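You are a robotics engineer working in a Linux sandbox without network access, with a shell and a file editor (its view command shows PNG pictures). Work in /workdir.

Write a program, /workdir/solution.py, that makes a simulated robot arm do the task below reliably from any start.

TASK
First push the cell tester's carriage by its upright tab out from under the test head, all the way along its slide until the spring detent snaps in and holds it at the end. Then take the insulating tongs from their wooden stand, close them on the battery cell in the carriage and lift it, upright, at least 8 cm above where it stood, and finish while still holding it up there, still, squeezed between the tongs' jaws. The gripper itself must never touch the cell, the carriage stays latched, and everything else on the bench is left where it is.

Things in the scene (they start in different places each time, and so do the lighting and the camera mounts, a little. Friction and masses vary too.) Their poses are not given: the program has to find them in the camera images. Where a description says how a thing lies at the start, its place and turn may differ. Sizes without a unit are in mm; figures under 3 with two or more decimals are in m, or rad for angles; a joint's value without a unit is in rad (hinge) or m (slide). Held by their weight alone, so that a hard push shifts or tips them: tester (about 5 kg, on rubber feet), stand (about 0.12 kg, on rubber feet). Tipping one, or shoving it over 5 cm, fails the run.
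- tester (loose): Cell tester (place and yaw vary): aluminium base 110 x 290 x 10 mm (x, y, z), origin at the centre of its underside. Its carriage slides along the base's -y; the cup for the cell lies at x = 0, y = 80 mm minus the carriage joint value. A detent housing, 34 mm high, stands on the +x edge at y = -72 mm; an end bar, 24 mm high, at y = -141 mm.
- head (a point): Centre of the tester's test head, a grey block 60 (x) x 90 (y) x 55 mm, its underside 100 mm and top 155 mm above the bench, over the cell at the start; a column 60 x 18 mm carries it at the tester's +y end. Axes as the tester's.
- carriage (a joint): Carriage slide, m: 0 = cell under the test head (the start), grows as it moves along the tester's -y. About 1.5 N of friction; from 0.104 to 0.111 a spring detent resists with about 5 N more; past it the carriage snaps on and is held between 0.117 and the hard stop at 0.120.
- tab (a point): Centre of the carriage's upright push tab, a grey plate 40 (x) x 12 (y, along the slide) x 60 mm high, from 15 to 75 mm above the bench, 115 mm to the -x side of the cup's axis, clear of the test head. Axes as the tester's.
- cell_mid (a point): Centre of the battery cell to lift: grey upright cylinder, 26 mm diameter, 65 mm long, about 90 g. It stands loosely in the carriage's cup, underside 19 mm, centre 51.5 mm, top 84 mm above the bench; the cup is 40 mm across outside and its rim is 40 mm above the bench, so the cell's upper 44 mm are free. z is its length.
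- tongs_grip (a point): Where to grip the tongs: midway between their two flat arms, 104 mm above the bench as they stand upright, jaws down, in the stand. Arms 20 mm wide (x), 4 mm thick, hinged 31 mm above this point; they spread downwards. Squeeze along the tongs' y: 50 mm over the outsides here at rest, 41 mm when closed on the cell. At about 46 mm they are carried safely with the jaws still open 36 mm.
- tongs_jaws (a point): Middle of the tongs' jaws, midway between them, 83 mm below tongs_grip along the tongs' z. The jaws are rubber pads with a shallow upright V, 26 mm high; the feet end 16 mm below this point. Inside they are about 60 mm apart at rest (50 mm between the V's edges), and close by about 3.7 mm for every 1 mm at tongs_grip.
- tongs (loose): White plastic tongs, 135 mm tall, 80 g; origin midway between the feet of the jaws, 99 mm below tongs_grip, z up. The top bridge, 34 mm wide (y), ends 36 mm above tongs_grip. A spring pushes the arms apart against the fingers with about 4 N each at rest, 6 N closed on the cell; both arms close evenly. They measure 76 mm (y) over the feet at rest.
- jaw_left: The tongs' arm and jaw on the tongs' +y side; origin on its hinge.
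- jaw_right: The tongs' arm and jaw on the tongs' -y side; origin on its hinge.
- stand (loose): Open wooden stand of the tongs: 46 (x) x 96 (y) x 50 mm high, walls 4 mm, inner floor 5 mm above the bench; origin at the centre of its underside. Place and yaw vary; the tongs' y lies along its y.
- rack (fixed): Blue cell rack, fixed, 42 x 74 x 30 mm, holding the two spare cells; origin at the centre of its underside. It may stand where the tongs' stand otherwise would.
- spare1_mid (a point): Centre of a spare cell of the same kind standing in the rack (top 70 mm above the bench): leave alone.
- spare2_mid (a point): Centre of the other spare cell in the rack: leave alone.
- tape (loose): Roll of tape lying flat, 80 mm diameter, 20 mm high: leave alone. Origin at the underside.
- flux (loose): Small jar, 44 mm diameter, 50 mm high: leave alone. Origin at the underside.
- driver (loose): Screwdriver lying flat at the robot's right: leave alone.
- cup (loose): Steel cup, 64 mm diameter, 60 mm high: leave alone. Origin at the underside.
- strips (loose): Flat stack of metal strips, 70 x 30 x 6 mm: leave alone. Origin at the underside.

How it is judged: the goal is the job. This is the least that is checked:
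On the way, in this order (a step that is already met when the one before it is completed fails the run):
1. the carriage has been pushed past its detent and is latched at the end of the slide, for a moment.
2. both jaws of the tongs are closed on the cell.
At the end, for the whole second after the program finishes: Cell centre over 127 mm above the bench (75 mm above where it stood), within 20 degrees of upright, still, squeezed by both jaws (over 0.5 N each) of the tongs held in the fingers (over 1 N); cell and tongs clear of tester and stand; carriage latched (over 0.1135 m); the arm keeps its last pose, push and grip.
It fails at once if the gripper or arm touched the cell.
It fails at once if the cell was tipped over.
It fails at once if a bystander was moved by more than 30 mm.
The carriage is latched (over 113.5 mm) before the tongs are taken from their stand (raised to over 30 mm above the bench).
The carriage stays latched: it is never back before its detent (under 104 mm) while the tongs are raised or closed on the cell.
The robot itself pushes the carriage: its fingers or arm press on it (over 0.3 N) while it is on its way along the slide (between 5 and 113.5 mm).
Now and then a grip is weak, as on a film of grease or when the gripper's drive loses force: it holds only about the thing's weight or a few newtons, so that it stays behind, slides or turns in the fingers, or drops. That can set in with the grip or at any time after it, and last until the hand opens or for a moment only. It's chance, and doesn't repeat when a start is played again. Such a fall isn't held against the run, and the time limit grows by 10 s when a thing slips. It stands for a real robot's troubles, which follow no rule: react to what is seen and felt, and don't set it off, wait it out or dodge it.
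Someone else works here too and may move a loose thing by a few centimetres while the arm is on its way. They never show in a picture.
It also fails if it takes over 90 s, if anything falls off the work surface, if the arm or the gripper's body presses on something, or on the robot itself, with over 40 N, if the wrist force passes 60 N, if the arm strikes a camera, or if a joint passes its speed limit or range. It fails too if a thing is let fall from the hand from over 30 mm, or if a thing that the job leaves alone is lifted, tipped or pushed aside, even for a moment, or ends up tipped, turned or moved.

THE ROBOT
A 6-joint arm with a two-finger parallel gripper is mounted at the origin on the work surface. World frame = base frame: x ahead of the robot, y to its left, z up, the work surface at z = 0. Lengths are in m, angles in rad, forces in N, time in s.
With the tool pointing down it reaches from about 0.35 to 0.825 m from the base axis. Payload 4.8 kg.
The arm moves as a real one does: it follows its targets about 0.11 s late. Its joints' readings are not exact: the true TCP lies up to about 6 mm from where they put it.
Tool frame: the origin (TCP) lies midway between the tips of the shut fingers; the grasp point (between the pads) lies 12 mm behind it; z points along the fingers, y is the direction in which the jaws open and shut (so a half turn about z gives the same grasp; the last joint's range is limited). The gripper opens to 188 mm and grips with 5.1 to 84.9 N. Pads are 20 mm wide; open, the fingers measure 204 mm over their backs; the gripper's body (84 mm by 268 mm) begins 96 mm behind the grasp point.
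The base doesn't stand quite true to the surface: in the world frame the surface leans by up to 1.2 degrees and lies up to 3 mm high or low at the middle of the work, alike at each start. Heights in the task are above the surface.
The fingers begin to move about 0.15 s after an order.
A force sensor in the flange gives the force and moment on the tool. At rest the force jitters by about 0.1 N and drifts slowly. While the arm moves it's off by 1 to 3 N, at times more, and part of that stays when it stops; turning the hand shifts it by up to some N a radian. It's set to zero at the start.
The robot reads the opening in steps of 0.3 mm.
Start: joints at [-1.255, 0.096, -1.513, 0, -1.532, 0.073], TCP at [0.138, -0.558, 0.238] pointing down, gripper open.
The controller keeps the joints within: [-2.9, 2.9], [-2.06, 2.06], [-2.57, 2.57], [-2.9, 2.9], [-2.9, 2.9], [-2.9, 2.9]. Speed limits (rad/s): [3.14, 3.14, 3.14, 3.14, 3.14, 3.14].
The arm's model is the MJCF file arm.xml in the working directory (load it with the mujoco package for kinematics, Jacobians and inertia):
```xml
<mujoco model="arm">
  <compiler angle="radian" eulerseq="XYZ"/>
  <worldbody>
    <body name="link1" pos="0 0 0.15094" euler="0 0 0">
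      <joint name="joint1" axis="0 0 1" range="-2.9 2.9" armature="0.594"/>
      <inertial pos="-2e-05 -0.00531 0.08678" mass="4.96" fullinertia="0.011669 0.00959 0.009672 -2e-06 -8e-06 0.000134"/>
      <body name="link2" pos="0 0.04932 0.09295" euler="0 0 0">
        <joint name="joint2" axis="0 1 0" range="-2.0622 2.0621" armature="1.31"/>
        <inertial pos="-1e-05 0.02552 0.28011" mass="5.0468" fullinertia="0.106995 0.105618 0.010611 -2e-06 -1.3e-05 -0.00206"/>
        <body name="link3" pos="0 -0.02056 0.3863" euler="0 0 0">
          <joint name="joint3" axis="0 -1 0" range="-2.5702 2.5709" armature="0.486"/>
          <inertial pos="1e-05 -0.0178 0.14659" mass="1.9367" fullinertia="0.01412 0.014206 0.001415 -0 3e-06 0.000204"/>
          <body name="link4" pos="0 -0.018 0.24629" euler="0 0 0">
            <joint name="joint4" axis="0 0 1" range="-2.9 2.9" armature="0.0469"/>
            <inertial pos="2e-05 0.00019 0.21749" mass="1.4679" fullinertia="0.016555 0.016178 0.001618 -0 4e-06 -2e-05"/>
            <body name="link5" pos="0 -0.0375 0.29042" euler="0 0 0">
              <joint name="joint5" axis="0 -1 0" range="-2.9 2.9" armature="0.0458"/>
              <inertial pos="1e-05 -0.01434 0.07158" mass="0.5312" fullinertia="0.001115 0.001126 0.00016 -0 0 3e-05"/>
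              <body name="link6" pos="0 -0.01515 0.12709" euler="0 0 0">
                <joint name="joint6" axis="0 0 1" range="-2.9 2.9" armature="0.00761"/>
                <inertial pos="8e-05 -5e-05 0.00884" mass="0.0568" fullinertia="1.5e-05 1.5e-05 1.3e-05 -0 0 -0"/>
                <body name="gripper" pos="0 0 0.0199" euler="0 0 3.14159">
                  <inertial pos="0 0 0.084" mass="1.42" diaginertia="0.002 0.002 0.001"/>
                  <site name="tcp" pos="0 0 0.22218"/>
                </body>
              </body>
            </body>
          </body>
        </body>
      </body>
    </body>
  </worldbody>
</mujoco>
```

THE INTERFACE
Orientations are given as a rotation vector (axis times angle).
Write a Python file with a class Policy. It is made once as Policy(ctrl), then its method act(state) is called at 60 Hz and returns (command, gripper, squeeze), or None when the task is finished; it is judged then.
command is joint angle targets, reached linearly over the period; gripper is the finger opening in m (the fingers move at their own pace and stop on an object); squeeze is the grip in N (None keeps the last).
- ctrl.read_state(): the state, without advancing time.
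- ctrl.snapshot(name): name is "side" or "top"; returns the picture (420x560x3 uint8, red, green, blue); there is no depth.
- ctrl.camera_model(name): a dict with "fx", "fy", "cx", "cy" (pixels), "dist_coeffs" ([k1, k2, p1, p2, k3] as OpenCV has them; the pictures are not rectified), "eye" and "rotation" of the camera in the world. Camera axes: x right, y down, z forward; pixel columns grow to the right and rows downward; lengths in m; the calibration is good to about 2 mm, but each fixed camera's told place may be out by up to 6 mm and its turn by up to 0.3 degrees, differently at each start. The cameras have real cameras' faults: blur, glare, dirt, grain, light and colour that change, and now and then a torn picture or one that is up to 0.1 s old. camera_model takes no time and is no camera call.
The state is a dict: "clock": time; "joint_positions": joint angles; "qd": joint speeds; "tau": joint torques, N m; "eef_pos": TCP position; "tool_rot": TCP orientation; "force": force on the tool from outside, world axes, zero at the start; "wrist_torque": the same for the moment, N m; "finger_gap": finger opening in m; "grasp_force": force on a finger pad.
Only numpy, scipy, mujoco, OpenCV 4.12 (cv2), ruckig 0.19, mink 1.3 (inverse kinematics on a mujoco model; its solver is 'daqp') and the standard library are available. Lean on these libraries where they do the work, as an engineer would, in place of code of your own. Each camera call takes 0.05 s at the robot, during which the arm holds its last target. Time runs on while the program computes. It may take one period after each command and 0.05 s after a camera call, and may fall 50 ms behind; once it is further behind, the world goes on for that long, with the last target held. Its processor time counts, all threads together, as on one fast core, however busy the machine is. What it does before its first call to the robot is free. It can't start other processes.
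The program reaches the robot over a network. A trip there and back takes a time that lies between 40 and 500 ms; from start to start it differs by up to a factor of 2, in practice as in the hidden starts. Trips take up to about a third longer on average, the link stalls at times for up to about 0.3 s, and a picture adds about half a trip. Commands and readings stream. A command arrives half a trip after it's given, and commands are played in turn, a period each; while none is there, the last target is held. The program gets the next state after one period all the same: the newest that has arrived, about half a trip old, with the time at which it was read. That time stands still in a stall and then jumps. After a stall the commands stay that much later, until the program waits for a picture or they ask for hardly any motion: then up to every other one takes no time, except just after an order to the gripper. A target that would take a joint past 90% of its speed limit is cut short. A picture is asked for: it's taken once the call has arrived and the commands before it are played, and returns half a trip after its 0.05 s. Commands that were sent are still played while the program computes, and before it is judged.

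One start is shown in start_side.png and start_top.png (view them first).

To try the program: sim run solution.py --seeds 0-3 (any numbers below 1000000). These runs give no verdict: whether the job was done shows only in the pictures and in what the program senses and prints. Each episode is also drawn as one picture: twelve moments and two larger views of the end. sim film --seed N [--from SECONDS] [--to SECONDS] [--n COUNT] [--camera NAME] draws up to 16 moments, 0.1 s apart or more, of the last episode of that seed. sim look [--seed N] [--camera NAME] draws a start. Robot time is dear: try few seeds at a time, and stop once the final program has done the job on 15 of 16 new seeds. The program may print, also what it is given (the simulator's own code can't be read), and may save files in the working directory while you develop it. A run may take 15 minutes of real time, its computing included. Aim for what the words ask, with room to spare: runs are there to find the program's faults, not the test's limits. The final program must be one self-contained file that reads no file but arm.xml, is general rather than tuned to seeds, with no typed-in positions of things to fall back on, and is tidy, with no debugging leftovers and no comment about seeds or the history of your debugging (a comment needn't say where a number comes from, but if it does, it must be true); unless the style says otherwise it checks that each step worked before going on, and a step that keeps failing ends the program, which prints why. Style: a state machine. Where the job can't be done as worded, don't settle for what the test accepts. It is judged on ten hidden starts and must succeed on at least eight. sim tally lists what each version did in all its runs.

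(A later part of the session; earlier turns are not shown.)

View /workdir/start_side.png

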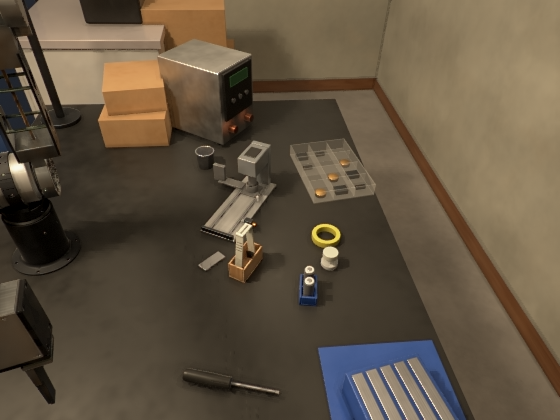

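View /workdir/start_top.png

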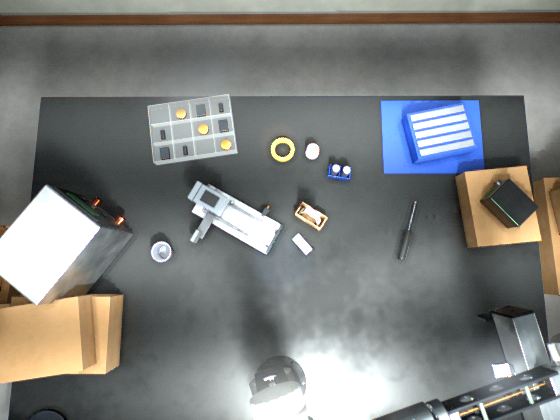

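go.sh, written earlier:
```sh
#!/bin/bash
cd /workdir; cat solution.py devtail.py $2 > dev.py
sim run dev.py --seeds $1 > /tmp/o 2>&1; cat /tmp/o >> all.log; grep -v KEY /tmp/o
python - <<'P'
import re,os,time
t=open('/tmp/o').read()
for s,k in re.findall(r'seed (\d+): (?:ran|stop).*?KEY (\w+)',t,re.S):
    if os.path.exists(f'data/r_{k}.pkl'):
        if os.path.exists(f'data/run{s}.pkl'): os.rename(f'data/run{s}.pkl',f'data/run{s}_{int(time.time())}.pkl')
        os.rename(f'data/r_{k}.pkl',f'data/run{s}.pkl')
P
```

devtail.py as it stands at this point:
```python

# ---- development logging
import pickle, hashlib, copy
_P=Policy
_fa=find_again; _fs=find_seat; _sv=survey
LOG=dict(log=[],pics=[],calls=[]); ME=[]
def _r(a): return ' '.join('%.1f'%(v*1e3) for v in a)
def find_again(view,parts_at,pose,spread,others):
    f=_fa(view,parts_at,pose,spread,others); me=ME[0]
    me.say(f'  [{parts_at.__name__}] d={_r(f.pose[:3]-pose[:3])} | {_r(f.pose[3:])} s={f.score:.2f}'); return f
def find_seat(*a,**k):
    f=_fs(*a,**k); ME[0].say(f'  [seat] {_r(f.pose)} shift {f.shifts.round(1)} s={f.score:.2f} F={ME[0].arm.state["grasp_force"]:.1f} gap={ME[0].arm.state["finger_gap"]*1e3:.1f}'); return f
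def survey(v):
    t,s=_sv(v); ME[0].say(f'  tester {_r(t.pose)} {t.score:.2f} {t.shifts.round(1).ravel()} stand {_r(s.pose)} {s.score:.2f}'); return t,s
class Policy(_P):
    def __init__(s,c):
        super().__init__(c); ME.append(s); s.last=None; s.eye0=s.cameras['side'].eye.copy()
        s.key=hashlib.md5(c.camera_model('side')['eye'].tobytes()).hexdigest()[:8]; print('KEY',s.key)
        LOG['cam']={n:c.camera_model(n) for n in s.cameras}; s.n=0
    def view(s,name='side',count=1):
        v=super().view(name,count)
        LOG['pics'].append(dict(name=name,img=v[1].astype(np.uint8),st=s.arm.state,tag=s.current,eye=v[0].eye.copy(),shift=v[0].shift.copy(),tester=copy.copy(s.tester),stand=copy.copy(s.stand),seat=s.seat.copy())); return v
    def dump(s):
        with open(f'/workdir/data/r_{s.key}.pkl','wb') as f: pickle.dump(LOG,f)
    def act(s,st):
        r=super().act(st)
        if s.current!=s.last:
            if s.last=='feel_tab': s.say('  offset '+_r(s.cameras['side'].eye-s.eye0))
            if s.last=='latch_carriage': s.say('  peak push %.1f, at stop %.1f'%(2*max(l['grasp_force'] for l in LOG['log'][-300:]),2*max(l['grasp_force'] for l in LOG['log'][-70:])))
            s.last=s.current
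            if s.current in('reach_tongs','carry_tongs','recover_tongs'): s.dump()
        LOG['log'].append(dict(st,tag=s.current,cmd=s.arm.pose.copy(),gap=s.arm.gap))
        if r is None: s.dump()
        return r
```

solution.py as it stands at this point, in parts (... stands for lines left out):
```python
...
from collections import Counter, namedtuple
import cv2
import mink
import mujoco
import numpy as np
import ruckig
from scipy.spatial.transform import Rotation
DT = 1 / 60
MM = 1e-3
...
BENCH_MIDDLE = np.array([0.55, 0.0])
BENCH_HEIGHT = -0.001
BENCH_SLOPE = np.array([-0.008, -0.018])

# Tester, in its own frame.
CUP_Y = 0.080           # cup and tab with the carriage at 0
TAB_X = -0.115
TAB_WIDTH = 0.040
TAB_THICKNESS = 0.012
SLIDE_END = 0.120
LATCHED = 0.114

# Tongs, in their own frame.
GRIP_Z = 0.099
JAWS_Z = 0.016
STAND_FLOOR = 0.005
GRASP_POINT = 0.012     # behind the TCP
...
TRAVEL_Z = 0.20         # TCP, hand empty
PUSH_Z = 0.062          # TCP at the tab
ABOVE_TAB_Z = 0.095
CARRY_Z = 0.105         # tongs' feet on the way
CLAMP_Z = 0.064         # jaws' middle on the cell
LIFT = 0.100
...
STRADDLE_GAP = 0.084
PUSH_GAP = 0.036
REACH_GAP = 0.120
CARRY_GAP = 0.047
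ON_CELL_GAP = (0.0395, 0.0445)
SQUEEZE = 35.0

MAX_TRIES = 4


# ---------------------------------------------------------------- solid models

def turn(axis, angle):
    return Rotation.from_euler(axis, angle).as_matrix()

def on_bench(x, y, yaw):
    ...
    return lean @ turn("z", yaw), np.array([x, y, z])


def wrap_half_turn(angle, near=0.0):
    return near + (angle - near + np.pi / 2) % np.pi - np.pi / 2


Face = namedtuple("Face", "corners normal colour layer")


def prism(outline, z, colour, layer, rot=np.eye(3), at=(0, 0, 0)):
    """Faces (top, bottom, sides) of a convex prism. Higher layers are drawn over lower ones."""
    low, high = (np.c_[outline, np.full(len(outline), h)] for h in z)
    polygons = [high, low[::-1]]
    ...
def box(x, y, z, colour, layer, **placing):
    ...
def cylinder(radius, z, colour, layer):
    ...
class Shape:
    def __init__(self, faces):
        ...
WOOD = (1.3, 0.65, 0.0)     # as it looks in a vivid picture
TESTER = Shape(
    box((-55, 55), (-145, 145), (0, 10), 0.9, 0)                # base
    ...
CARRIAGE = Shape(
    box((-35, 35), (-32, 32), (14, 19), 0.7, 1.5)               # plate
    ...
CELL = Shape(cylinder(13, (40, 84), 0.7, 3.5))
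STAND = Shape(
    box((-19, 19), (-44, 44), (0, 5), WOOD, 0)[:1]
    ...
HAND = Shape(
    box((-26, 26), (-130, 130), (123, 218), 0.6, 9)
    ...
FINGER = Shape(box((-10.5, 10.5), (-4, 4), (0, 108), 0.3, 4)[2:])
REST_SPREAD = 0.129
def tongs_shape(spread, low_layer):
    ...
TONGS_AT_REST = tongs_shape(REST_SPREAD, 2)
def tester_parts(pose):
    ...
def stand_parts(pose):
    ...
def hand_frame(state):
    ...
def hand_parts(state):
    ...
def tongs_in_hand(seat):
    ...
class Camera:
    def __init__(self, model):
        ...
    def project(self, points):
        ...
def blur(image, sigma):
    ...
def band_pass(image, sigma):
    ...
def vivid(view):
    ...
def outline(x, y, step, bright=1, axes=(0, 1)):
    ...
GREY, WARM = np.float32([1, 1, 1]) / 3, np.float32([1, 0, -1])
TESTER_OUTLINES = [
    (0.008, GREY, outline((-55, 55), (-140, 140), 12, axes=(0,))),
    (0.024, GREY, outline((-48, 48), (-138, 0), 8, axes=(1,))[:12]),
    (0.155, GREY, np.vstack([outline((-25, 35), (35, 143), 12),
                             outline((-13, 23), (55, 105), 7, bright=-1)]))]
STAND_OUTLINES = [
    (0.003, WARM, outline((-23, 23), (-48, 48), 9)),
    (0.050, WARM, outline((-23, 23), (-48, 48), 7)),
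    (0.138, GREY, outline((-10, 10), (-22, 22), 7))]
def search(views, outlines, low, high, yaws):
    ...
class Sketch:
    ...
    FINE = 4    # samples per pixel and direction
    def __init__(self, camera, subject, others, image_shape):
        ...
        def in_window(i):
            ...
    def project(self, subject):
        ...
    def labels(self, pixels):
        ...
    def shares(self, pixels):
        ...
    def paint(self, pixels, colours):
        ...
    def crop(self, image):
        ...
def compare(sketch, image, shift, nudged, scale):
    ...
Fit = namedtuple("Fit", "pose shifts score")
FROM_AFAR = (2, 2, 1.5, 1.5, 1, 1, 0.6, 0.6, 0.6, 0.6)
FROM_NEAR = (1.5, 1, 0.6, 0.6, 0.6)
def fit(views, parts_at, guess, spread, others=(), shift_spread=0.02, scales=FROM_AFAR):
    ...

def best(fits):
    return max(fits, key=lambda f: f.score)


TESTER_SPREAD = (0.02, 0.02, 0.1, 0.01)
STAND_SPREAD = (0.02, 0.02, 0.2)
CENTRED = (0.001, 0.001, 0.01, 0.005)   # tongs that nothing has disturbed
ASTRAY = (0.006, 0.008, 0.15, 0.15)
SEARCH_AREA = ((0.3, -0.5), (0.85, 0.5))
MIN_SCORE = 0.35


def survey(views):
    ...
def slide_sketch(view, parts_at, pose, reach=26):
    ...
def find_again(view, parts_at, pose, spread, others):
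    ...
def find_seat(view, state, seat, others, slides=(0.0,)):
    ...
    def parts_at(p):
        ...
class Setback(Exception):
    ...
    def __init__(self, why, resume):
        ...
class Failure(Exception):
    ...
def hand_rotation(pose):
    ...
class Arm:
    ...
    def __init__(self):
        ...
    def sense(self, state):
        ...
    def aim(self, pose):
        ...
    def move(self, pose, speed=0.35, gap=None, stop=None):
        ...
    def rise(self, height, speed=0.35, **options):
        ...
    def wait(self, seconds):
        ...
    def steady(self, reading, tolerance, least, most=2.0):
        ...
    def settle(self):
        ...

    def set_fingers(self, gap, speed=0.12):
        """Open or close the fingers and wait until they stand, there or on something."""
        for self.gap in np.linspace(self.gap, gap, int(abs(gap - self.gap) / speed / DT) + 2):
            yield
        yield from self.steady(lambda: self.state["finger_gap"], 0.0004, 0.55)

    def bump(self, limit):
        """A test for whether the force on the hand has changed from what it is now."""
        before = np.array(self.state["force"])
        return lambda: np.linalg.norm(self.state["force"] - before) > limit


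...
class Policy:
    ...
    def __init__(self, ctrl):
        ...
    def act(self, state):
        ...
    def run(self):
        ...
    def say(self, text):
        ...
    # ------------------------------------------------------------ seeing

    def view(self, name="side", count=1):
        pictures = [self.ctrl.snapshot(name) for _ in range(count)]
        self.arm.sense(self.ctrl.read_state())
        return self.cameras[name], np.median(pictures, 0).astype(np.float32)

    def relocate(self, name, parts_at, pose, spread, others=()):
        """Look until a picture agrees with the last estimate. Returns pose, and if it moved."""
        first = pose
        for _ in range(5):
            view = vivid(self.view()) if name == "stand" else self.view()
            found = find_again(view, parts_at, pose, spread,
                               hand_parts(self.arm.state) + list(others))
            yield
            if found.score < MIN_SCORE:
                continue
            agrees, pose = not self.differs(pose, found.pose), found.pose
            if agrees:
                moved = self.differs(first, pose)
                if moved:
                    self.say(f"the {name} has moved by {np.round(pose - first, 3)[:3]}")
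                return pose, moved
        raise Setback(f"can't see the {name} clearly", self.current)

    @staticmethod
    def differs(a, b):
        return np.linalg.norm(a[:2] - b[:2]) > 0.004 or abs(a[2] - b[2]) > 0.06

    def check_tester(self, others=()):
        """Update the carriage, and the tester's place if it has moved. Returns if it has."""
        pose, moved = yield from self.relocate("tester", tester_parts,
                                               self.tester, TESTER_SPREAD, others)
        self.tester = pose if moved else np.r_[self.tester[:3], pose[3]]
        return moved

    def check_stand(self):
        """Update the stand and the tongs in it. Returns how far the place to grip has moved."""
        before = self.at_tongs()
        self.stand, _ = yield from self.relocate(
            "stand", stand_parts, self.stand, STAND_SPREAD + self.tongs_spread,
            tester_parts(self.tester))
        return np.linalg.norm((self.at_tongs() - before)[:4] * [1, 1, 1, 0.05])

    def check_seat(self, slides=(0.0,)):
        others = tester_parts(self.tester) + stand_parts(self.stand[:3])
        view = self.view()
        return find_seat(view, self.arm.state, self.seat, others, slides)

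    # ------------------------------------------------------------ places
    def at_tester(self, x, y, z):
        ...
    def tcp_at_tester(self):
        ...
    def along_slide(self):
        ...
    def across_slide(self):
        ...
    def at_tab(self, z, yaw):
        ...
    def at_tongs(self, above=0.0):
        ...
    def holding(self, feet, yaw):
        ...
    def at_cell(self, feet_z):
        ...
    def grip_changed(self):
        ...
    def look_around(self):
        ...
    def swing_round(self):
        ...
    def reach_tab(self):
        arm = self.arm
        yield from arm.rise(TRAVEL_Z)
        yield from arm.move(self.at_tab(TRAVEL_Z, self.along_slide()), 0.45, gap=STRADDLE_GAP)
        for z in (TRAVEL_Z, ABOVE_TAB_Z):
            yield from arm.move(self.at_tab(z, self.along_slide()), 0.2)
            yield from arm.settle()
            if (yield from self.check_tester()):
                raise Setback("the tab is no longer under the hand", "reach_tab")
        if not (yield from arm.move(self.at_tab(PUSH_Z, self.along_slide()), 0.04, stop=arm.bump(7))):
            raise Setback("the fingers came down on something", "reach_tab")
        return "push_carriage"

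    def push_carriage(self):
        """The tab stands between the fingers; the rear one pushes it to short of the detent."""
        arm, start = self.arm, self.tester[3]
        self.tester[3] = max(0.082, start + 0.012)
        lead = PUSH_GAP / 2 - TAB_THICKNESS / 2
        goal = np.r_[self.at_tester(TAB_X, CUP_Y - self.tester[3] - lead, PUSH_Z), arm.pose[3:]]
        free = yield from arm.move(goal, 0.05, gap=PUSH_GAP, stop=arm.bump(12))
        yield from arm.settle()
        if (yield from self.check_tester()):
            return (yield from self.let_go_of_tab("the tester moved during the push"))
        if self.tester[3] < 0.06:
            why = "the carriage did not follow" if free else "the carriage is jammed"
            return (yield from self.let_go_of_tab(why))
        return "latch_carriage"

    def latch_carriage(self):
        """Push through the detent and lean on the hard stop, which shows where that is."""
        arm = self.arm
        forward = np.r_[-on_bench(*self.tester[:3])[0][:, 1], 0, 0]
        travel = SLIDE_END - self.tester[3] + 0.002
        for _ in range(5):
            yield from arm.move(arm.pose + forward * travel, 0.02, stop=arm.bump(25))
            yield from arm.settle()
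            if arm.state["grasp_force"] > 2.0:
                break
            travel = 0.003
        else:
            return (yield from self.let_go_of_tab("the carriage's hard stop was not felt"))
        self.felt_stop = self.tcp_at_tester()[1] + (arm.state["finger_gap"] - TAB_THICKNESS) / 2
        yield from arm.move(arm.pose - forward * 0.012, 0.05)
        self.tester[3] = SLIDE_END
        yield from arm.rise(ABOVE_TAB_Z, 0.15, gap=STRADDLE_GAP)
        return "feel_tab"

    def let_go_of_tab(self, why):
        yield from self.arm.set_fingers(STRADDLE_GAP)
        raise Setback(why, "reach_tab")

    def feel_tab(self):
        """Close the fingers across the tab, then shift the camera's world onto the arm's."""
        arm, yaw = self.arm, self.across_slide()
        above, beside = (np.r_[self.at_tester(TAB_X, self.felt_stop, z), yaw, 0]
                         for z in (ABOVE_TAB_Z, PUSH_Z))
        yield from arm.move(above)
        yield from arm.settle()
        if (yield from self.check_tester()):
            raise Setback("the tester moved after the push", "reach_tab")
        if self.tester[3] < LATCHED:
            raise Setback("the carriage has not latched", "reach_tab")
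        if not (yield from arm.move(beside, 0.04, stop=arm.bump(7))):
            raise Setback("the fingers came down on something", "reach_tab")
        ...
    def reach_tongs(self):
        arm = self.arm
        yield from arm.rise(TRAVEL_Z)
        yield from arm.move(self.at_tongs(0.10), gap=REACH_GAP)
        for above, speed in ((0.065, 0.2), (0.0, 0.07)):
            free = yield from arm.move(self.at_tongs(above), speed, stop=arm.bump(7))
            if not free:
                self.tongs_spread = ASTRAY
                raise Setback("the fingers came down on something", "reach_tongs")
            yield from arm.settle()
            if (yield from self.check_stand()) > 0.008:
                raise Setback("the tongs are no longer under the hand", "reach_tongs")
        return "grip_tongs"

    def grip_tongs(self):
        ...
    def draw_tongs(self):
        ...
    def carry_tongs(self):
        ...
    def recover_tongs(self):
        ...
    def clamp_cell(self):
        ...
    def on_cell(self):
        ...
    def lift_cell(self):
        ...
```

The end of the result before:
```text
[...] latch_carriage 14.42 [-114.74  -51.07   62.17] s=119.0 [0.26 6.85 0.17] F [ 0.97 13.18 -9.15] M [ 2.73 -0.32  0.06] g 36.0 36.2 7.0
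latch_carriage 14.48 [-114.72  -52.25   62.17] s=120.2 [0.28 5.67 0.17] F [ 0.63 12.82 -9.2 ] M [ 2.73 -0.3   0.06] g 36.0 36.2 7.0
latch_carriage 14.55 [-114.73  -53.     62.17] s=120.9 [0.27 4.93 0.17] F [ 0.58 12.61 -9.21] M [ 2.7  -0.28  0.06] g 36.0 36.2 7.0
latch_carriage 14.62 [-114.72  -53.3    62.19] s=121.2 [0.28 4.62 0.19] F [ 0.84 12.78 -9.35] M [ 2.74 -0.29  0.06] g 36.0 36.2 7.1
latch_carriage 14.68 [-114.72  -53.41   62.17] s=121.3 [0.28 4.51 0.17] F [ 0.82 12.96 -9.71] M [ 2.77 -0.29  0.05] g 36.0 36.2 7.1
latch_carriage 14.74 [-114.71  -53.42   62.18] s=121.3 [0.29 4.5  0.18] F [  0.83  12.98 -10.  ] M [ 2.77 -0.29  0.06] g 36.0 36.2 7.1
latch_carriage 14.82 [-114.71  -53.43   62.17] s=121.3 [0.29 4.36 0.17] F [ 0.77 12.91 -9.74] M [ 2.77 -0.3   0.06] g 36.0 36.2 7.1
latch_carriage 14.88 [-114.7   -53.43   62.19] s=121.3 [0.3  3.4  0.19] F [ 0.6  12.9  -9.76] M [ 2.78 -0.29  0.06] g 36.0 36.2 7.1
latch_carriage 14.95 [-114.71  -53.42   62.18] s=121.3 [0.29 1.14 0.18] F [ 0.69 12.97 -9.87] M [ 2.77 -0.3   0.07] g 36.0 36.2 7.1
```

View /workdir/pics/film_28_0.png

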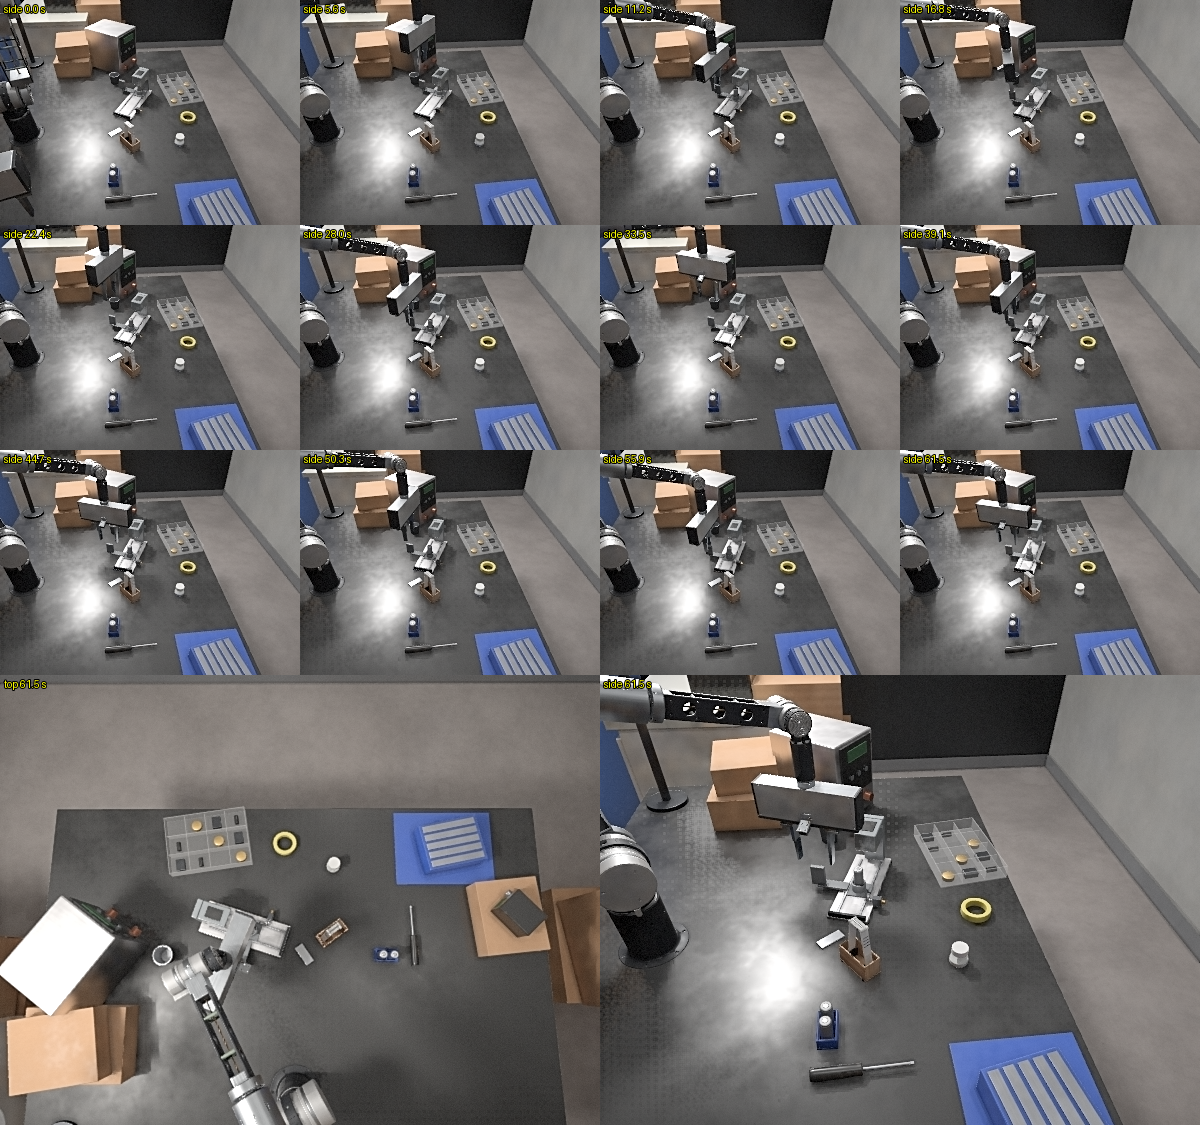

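```bash
cd /workdir; cat > comp.py <<'E'
from solution import *
import pickle,sys
np.set_printoptions(suppress=True,linewidth=200,precision=3)
m=mujoco.MjModel.from_xml_path('arm.xml'); D=mujoco.MjData(m)
X=[];Y=[]
for s in range(4):
    d=pickle.load(open(f'data/run{s}.pkl','rb')); L=d['log']; a=Arm(); a.sense(L[0]); last=-9
    for i,l in enumerate(L):
        a.aim(l['cmd'])
        if l['tag']=='push_carriage' and l['grasp_force']<1.2: f0,m0=l['force'],l['wrist_torque']
        if l['tag'] in('latch_carriage',) and l['grasp_force']>3 and np.abs(l['cmd']-L[i-20]['cmd']).max()<1e-6 and i>last+30:
            last=i; D.qpos[:]=l['joint_positions']; mujoco.mj_forward(m,D); jp=np.zeros((3,6)); mujoco.mj_jacSite(m,D,jp,None,0)
            tau=jp.T@(l['force']-f0); dq=l['joint_positions']-a.joints
            print(s,'tau',tau,'dq',dq*1e3); X.append(tau);Y.append(dq)
X=np.array(X);Y=np.array(Y); k=(X*X).sum(0)/(X*Y).sum(0); print(k)
E
python comp.py
```

```text
0 tau [2.596 2.932 1.075 1.868 4.212 0.   ] dq [ 2.232  0.751  1.211  2.218  9.563 -2.085]
0 tau [ 3.406  2.7    1.808  2.407  4.72  -0.   ] dq [ 2.761  1.365  1.078  2.285 10.563 -4.825]
0 tau [3.596 2.432 1.777 2.6   4.539 0.   ] dq [ 3.359  1.157  0.939  2.646 13.231 -8.366]
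0 tau [3.735 2.439 1.473 2.747 4.251 0.   ] dq [ 2.425  1.139  0.988  3.235  9.267 -5.617]
0 tau [3.933 2.381 1.264 2.976 4.115 0.   ] dq [ 3.371  1.026  0.882  3.751 13.396 -8.122]
0 tau [3.93  2.081 1.823 2.928 4.351 0.   ] dq [ 3.194  1.112  0.96   3.736  9.774 -4.693]
0 tau [4.296 1.903 1.662 3.293 4.107 0.   ] dq [ 4.007  0.946  0.798  4.348 13.9   -8.183]
1 tau [ 5.697 -1.745  1.739  4.002 -0.101  0.   ] dq [ 3.549 -0.242 -0.002  4.701 -1.864  4.192]
2 tau [3.425 2.142 1.374 2.759 4.462 0.   ] dq [ 2.899  0.678  0.967  3.106 11.692 -7.402]
2 tau [3.224 1.994 1.754 2.567 4.727 0.   ] dq [ 2.617  1.183  0.827  3.768 10.168 -2.635]
2 tau [3.895 1.699 1.86  3.19  4.621 0.   ] dq [ 3.463  1.025  0.631  4.603 15.819 -8.858]
2 tau [4.317 1.71  1.558 3.601 4.296 0.   ] dq [ 3.209  1.019  0.782  5.916 13.564 -0.183]
2 tau [4.538 1.648 1.334 3.883 4.105 0.   ] dq [ 3.815  0.948  0.604  6.441 18.941 -8.213]
2 tau [ 4.274  1.887  1.106  3.699  4.222 -0.   ] dq [ 3.188  0.978  0.757  6.373 11.449 -2.65 ]
2 tau [ 4.769  1.753  1.118  4.219  4.22  -0.   ] dq [ 4.028  0.862  0.574  7.225 17.01  -8.394]
3 tau [ 6.12  -1.681  1.694  3.881  0.09   0.   ] dq [ 3.674 -0.391  0.119  4.652  0.569 -0.034]
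[1294.243 2265.099 2108.811  719.15   343.636   -0.   ]
```

```bash
cd /workdir; cat > comp2.py <<'E'
from solution import *
import pickle
np.set_printoptions(suppress=True,linewidth=200,precision=2)
m=mujoco.MjModel.from_xml_path('arm.xml'); D=mujoco.MjData(m); k=np.array([1300,2300,2000,750,350,100.])
for s in range(4):
    d=pickle.load(open(f'data/run{s}.pkl','rb')); L=[l for l in d['log'] if l['tag']=='latch_carriage']; T=d['pics'][2]['tester']; R=on_bench(*T[:3])[0]
    f0=L[20]['force']; l=max(L[:200],key=lambda l:l['grasp_force'])
    D.qpos[:]=l['joint_positions']; mujoco.mj_forward(m,D); jp=np.zeros((3,6)); mujoco.mj_jacSite(m,D,jp,None,0)
    C=R.T@jp@np.diag(1/k)@jp.T@R; F=np.linalg.solve(C,[0,1,0]); v=C@[0,-1,-.4]
    print(s,'meas',R.T@(l['force']-f0)/(R.T@(l['force']-f0))[1],'pred',F/F[1],'k',F[1],'dir',v/-v[1], 'F at slope .5',np.linalg.solve(C,[0,1,.5])/np.linalg.solve(C,[0,1,.5])[1])
E
python comp2.py
```

```text
0 meas [ 0.04  1.   -0.73] pred [-0.07  1.   -0.64] k 2399.3695275380223 dir [-0.23 -1.   -0.42] F at slope .5 [-0.49  1.    0.89]
1 meas [-0.22  1.    0.57] pred [0.04 1.   0.32] k 3138.8569597360283 dir [ 0.02 -1.   -0.04] F at slope .5 [-0.2   1.    1.11]
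2 meas [-0.02  1.   -0.72] pred [-0.14  1.   -0.59] k 2566.599222817712 dir [-0.3  -1.   -0.41] F at slope .5 [-0.65  1.    1.02]
3 meas [-0.21  1.    0.44] pred [-0.02  1.    0.22] k 2820.8508641571707 dir [-0.12 -1.   -0.13] F at slope .5 [-0.28  1.    1.07]
```

```bash
cd /workdir; python - <<'E'
t=open('solution.py').read()
def rep(a,b,c=1):
    global t
    assert a in t,a
    t=t.replace(a,b)
rep("MAX_TRIES = 4\n","JOINT_STIFFNESS = np.array([1300, 2300, 2000, 750, 350, 100])     # N m / rad, roughly\nMAX_TRIES = 4\n")
rep("SLIDE_END = 0.120\n","DETENT = 0.104\nSLIDE_END = 0.120\n")
rep('''    def bump(self''','''    def give(self, force):
        """How far the TCP yields to a force."""
        jacobian = self.config.get_frame_jacobian("tcp", "site")[:3]
        jacobian = self.config.get_transform_frame_to_world("tcp", "site").rotation().as_matrix() @ jacobian
        return jacobian @ (jacobian.T @ force / JOINT_STIFFNESS)

    def bump(self''')
a=t.index("    def latch_carriage"); b=t.index("    def let_go_of_tab")
t=t[:a]+'''    def latch_carriage(self):
        """Push through the detent and lean on the hard stop, which shows where that is.

        The detent can take more force than the tester's feet hold, above all if the yielding arm
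        lifts the tab. So the push is aimed to press the tab down a little.
        """
        arm = self.arm
        _, back, up = on_bench(*self.tester[:3])[0].T
        pressing = arm.give(-back - 0.45 * up)
        forward, pressing = np.r_[-back, 0, 0], np.r_[pressing / (pressing @ -back), 0, 0]
        start = max(DETENT - 0.003, self.tester[3])
        yield from arm.move(arm.pose + forward * (start - self.tester[3]), 0.04)
        travel, too_hard = SLIDE_END - start + 0.003, arm.bump(40)
        for _ in range(5):
            yield from arm.move(arm.pose + pressing * travel, 0.025, stop=too_hard)
            yield from arm.settle()
            if arm.state["grasp_force"] > 2.0:
                break
            travel = 0.003
        else:
            return (yield from self.let_go_of_tab("the carriage's hard stop was not felt"))
        self.tester[3] = SLIDE_END
        yield from self.check_tester()
        self.felt_stop = self.tcp_at_tester()[1] + (arm.state["finger_gap"] - TAB_THICKNESS) / 2
        yield from arm.move(arm.pose - pressing * 0.012, 0.05)
        if self.tester[3] < LATCHED:
            return (yield from self.let_go_of_tab("the carriage has not passed the detent"))
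        yield from arm.rise(ABOVE_TAB_Z, 0.15, gap=STRADDLE_GAP)
        return "feel_tab"

'''+t[b:]
a=t.index("    def relocate"); b=t.index("    def check_seat")
t=t[:a]+'''    def relocate(self, name, parts_at, pose, spread, others=()):
        """Look for a thing until a picture agrees with the estimate before it."""
        for _ in range(5):
            view = vivid(self.view()) if name == "stand" else self.view()
            found = find_again(view, parts_at, pose, spread,
                               hand_parts(self.arm.state) + list(others))
            yield
            if found.score > MIN_SCORE:
                change, pose = distance(pose, found.pose), found.pose
                if change < 0.005:
                    return pose
        raise Setback(f"can't see the {name} clearly", self.current)

    def check_tester(self):
        """Update the carriage, and the tester's place if it has moved. Returns how far it has."""
        pose = yield from self.relocate("tester", tester_parts, self.tester, TESTER_SPREAD)
        moved = distance(pose, self.tester)
        self.tester = pose if moved > 0.002 else np.r_[self.tester[:3], pose[3]]
        return moved

    def check_stand(self):
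        """Update the stand and the tongs in it. Returns how far the place to grip has moved."""
        before = self.at_tongs()[[0, 1, 3]]
        self.stand = yield from self.relocate("stand", stand_parts, self.stand,
                                              STAND_SPREAD + self.tongs_spread,
                                              tester_parts(self.tester))
        return distance(self.at_tongs()[[0, 1, 3]], before)

'''+t[b:]
rep('''Face = namedtuple''','''def distance(a, b):
    """Between two places (x, y, yaw), as it shows 0.1 m from their origin."""
    return np.linalg.norm((a[:3] - b[:3]) * [1, 1, 0.1])


Face = namedtuple''')
rep("if (yield from self.check_tester()):","if (yield from self.check_tester()) > MOVED:")
rep("self.check_stand()) > 0.008","self.check_stand()) > 2 * MOVED")
rep("MAX_TRIES = 4\n","MOVED = 0.004           # a thing seen this far from where it was has been moved\nMAX_TRIES = 4\n")
rep("CENTRED = (0.001, 0.001, 0.01, 0.005)","CENTRED = (0.003, 0.003, 0.02, 0.005)")
open('solution.py','w').write(t)
t=open('devtail.py').read()
rep("            s.last=s.current\n","""            if s.last=='latch_carriage':
                L=[l for l in LOG['log'][-400:] if l['tag']==s.last]; l=max(L,key=lambda l:l['grasp_force']); s.say('  F at peak %s'%(on_bench(*s.tester[:3])[0].T@(l['force']-L[20]['force'])).round(1))
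            s.last=s.current
""")
open('devtail.py','w').write(t)
E
time ./go.sh 0,2,4,5 || true
```

```text
seed 0: ran (42.03 s, 2.33 s of it while the program computed)
  peaks (forces smoothed over 0.04 s; joint_speed as a share of its limit): {'wrist_N': 22.03, 'joint_speed': 0.52}
  printed:
      1.4 s, look_around:   tester 538.0 203.3 -518.2 0.2 0.79 [-1.1 -0.4 -0.5 -0.9] stand 501.0 -121.2 622.3 0.5 -2.1 -3.8 -1.2 0.80
      6.5 s, reach_tab:   [tester_parts] d=-0.2 -0.8 0.1 | -0.9 s=0.76
      8.2 s, reach_tab:   [tester_parts] d=-0.4 -0.8 0.2 | -0.9 s=0.73
     12.1 s, push_carriage:   [tester_parts] d=-0.2 -0.2 -0.6 | 78.1 s=0.74
     14.6 s, latch_carriage:   [tester_parts] d=-0.3 -0.2 -0.9 | 120.8 s=0.75
     15.9 s, feel_tab:   peak push 21.9, at stop 8.5
     15.9 s, feel_tab:   F at peak [ 0.6 19.7  3.8]
     18.2 s, feel_tab:   [tester_parts] d=-0.5 -0.3 -0.1 | 120.1 s=0.77
     21.7 s, reach_tongs:   offset -2.8 -3.9 0.0
     25.2 s, reach_tongs:   [stand_parts] d=0.2 0.5 0.5 | 0.2 -2.9 8.2 0.9 s=0.79
     27.3 s, reach_tongs:   [stand_parts] d=-0.1 -0.0 -6.0 | 0.6 -2.5 18.9 3.0 s=0.70
     31.3 s, draw_tongs:   [seat] 2.7 -1.6 16.6 shift [[0.1 0.1]] s=0.65 F=4.1 gap=47.0
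     34.2 s, carry_tongs:   [seat] 2.1 1.1 36.6 shift [[0.1 0.1]] s=0.70 F=4.1 gap=47.0
     34.5 s, carry_tongs:   [tester_parts] d=-0.3 -0.6 0.9 | 119.9 s=0.68
     40.5 s, lift_cell:   [seat] 2.4 1.8 39.9 shift [[ 0.1 -0.1]] s=0.58 F=34.8 gap=41.6
     40.6 s, done: the cell is held up in the tongs
seed 2: ran (42.76 s, 2.38 s of it while the program computed)
  peaks (forces smoothed over 0.04 s; joint_speed as a share of its limit): {'wrist_N': 22.19, 'joint_speed': 0.52}
  printed:
      1.7 s, look_around:   tester 505.2 135.4 -514.2 0.3 0.80 [-0.4 -2.  -1.4 -0.6] stand 534.7 -159.0 182.8 1.9 -1.0 -12.6 -1.5 0.75
      6.7 s, reach_tab:   [tester_parts] d=0.0 -0.1 4.7 | 0.2 s=0.78
      8.5 s, reach_tab:   [tester_parts] d=0.1 -0.0 4.6 | 0.2 s=0.77
     12.4 s, push_carriage:   [tester_parts] d=0.0 -0.0 4.0 | 81.5 s=0.76
     14.9 s, latch_carriage:   [tester_parts] d=-0.0 -0.1 3.2 | 120.5 s=0.77
     16.2 s, feel_tab:   peak push 22.4, at stop 5.9
     16.2 s, feel_tab:   F at peak [ 2.8 20.9  4.2]
     18.7 s, feel_tab:   [tester_parts] d=-0.1 -0.1 2.8 | 119.7 s=0.76
     22.1 s, reach_tongs:   offset -6.4 0.4 0.0
     25.8 s, reach_tongs:   [stand_parts] d=-0.2 1.6 -1.2 | 2.1 -0.7 -18.5 -2.2 s=0.77
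     27.8 s, reach_tongs:   [stand_parts] d=-0.3 -0.2 1.1 | 2.7 -1.3 -21.8 -1.3 s=0.75
     31.9 s, draw_tongs:   [seat] -1.1 -2.7 8.5 shift [[ 0.1 -0.1]] s=0.83 F=4.2 gap=47.0
     34.8 s, carry_tongs:   [seat] -0.9 -2.1 49.2 shift [[-0.3  0.1]] s=0.64 F=4.2 gap=47.0
     35.2 s, carry_tongs:   [tester_parts] d=-0.2 -0.3 2.7 | 119.4 s=0.70
     41.2 s, lift_cell:   [seat] -1.0 -1.0 43.7 shift [[-0.1  0.1]] s=0.53 F=35.0 gap=41.0
     41.3 s, done: the cell is held up in the tongs
seed 4: ran (39.48 s, 2.26 s of it while the program computed)
  peaks (forces smoothed over 0.04 s; joint_speed as a share of its limit): {'wrist_N': 20.43, 'joint_speed': 0.52}
  printed:
      1.1 s, look_around:   tester 563.9 98.7 -448.5 0.3 0.80 [-1.6 -0.7 -0.3  1.6] stand 412.6 -133.9 126.6 2.5 -0.1 3.5 2.4 0.78
      6.0 s, reach_tab:   [tester_parts] d=0.8 1.1 3.1 | -0.7 s=0.60
      7.7 s, reach_tab:   [tester_parts] d=0.9 1.1 3.5 | -1.1 s=0.56
     11.5 s, push_carriage:   [tester_parts] d=0.7 1.1 2.1 | 82.9 s=0.57
     13.8 s, latch_carriage:   [tester_parts] d=0.4 0.7 1.9 | 122.8 s=0.55
     15.1 s, feel_tab:   peak push 19.6, at stop 5.3
     15.1 s, feel_tab:   F at peak [ 2.2 18.   7.5]
     17.5 s, feel_tab:   [tester_parts] d=0.6 0.9 2.1 | 122.3 s=0.60
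     20.9 s, reach_tongs:   offset -1.9 -0.5 0.0
     24.0 s, reach_tongs:   [stand_parts] d=-2.0 -0.8 2.7 | 2.1 0.2 11.1 3.6 s=0.82
     25.9 s, reach_tongs:   [stand_parts] d=0.1 0.3 -6.9 | 0.7 -1.0 13.0 3.5 s=0.80
     29.6 s, draw_tongs:   [seat] -0.2 -1.0 -38.8 shift [[-0.2  0. ]] s=0.75 F=4.1 gap=47.0
     31.8 s, carry_tongs:   [seat] -0.9 1.0 68.9 shift [[0.3 0.1]] s=0.66 F=4.1 gap=47.0
     32.1 s, carry_tongs:   [tester_parts] d=0.7 0.9 1.6 | 122.6 s=0.52
     38.0 s, lift_cell:   [seat] -2.3 1.9 10.9 shift [[ 0.1 -0. ]] s=0.54 F=34.8 gap=41.3
     38.1 s, done: the cell is held up in the tongs
seed 5: ran (43.03 s, 2.47 s of it while the program computed)
  peaks (forces smoothed over 0.04 s; joint_speed as a share of its limit): {'wrist_N': 23.98, 'joint_speed': 0.52}
  printed:
      1.3 s, look_around:   tester 543.7 218.6 116.0 0.5 0.74 [-0.4 -1.5 -0.2 -0.5] stand 514.0 -288.4 533.7 -1.9 -1.5 -12.4 0.1 0.71
      6.0 s, reach_tab:   [tester_parts] d=-0.0 0.3 1.8 | 1.2 s=0.78
      7.7 s, reach_tab:   [tester_parts] d=0.0 0.2 1.4 | 1.2 s=0.75
     11.7 s, push_carriage:   [tester_parts] d=-0.0 0.2 2.1 | 81.4 s=0.74
     14.4 s, latch_carriage:   [tester_parts] d=-0.2 0.2 2.2 | 122.0 s=0.75
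     15.7 s, feel_tab:   peak push 22.2, at stop 6.4
     15.7 s, feel_tab:   F at peak [ 4.5 20.   8.7]
     18.1 s, feel_tab:   [tester_parts] d=-0.0 0.3 1.5 | 121.5 s=0.73
     21.9 s, reach_tongs:   offset 1.0 -2.3 0.0
     25.7 s, reach_tongs:   [stand_parts] d=0.6 0.4 -1.1 | -2.7 -2.3 -11.7 1.9 s=0.73
     27.6 s, reach_tongs:   [stand_parts] d=0.1 -0.2 -6.4 | -2.4 -1.5 -14.3 2.6 s=0.58
     31.4 s, draw_tongs:   [seat] 0.1 -1.4 11.5 shift [[ 0.5 -0.2]] s=0.43 F=4.2 gap=47.0
     35.1 s, carry_tongs:   [seat] 2.3 1.1 -19.2 shift [[-0.5 -0.1]] s=0.77 F=4.2 gap=47.0
     35.4 s, carry_tongs:   [tester_parts] d=-0.4 0.4 2.9 | 121.4 s=0.60
     41.5 s, lift_cell:   [seat] 0.9 2.2 -19.3 shift [[-0.5 -0.2]] s=0.63 F=34.8 gap=41.6
     41.6 s, done: the cell is held up in the tongs
seed 0 drawn, picture: /workdir/pics/film_32_0.png
seed 2 drawn, picture: /workdir/pics/film_32_2.png
seed 4 drawn, picture: /workdir/pics/film_32_4.png
seed 5 drawn, picture: /workdir/pics/film_32_5.png
4 run

real	1m16.946s
user	0m0.063s
sys	0m0.039s
```

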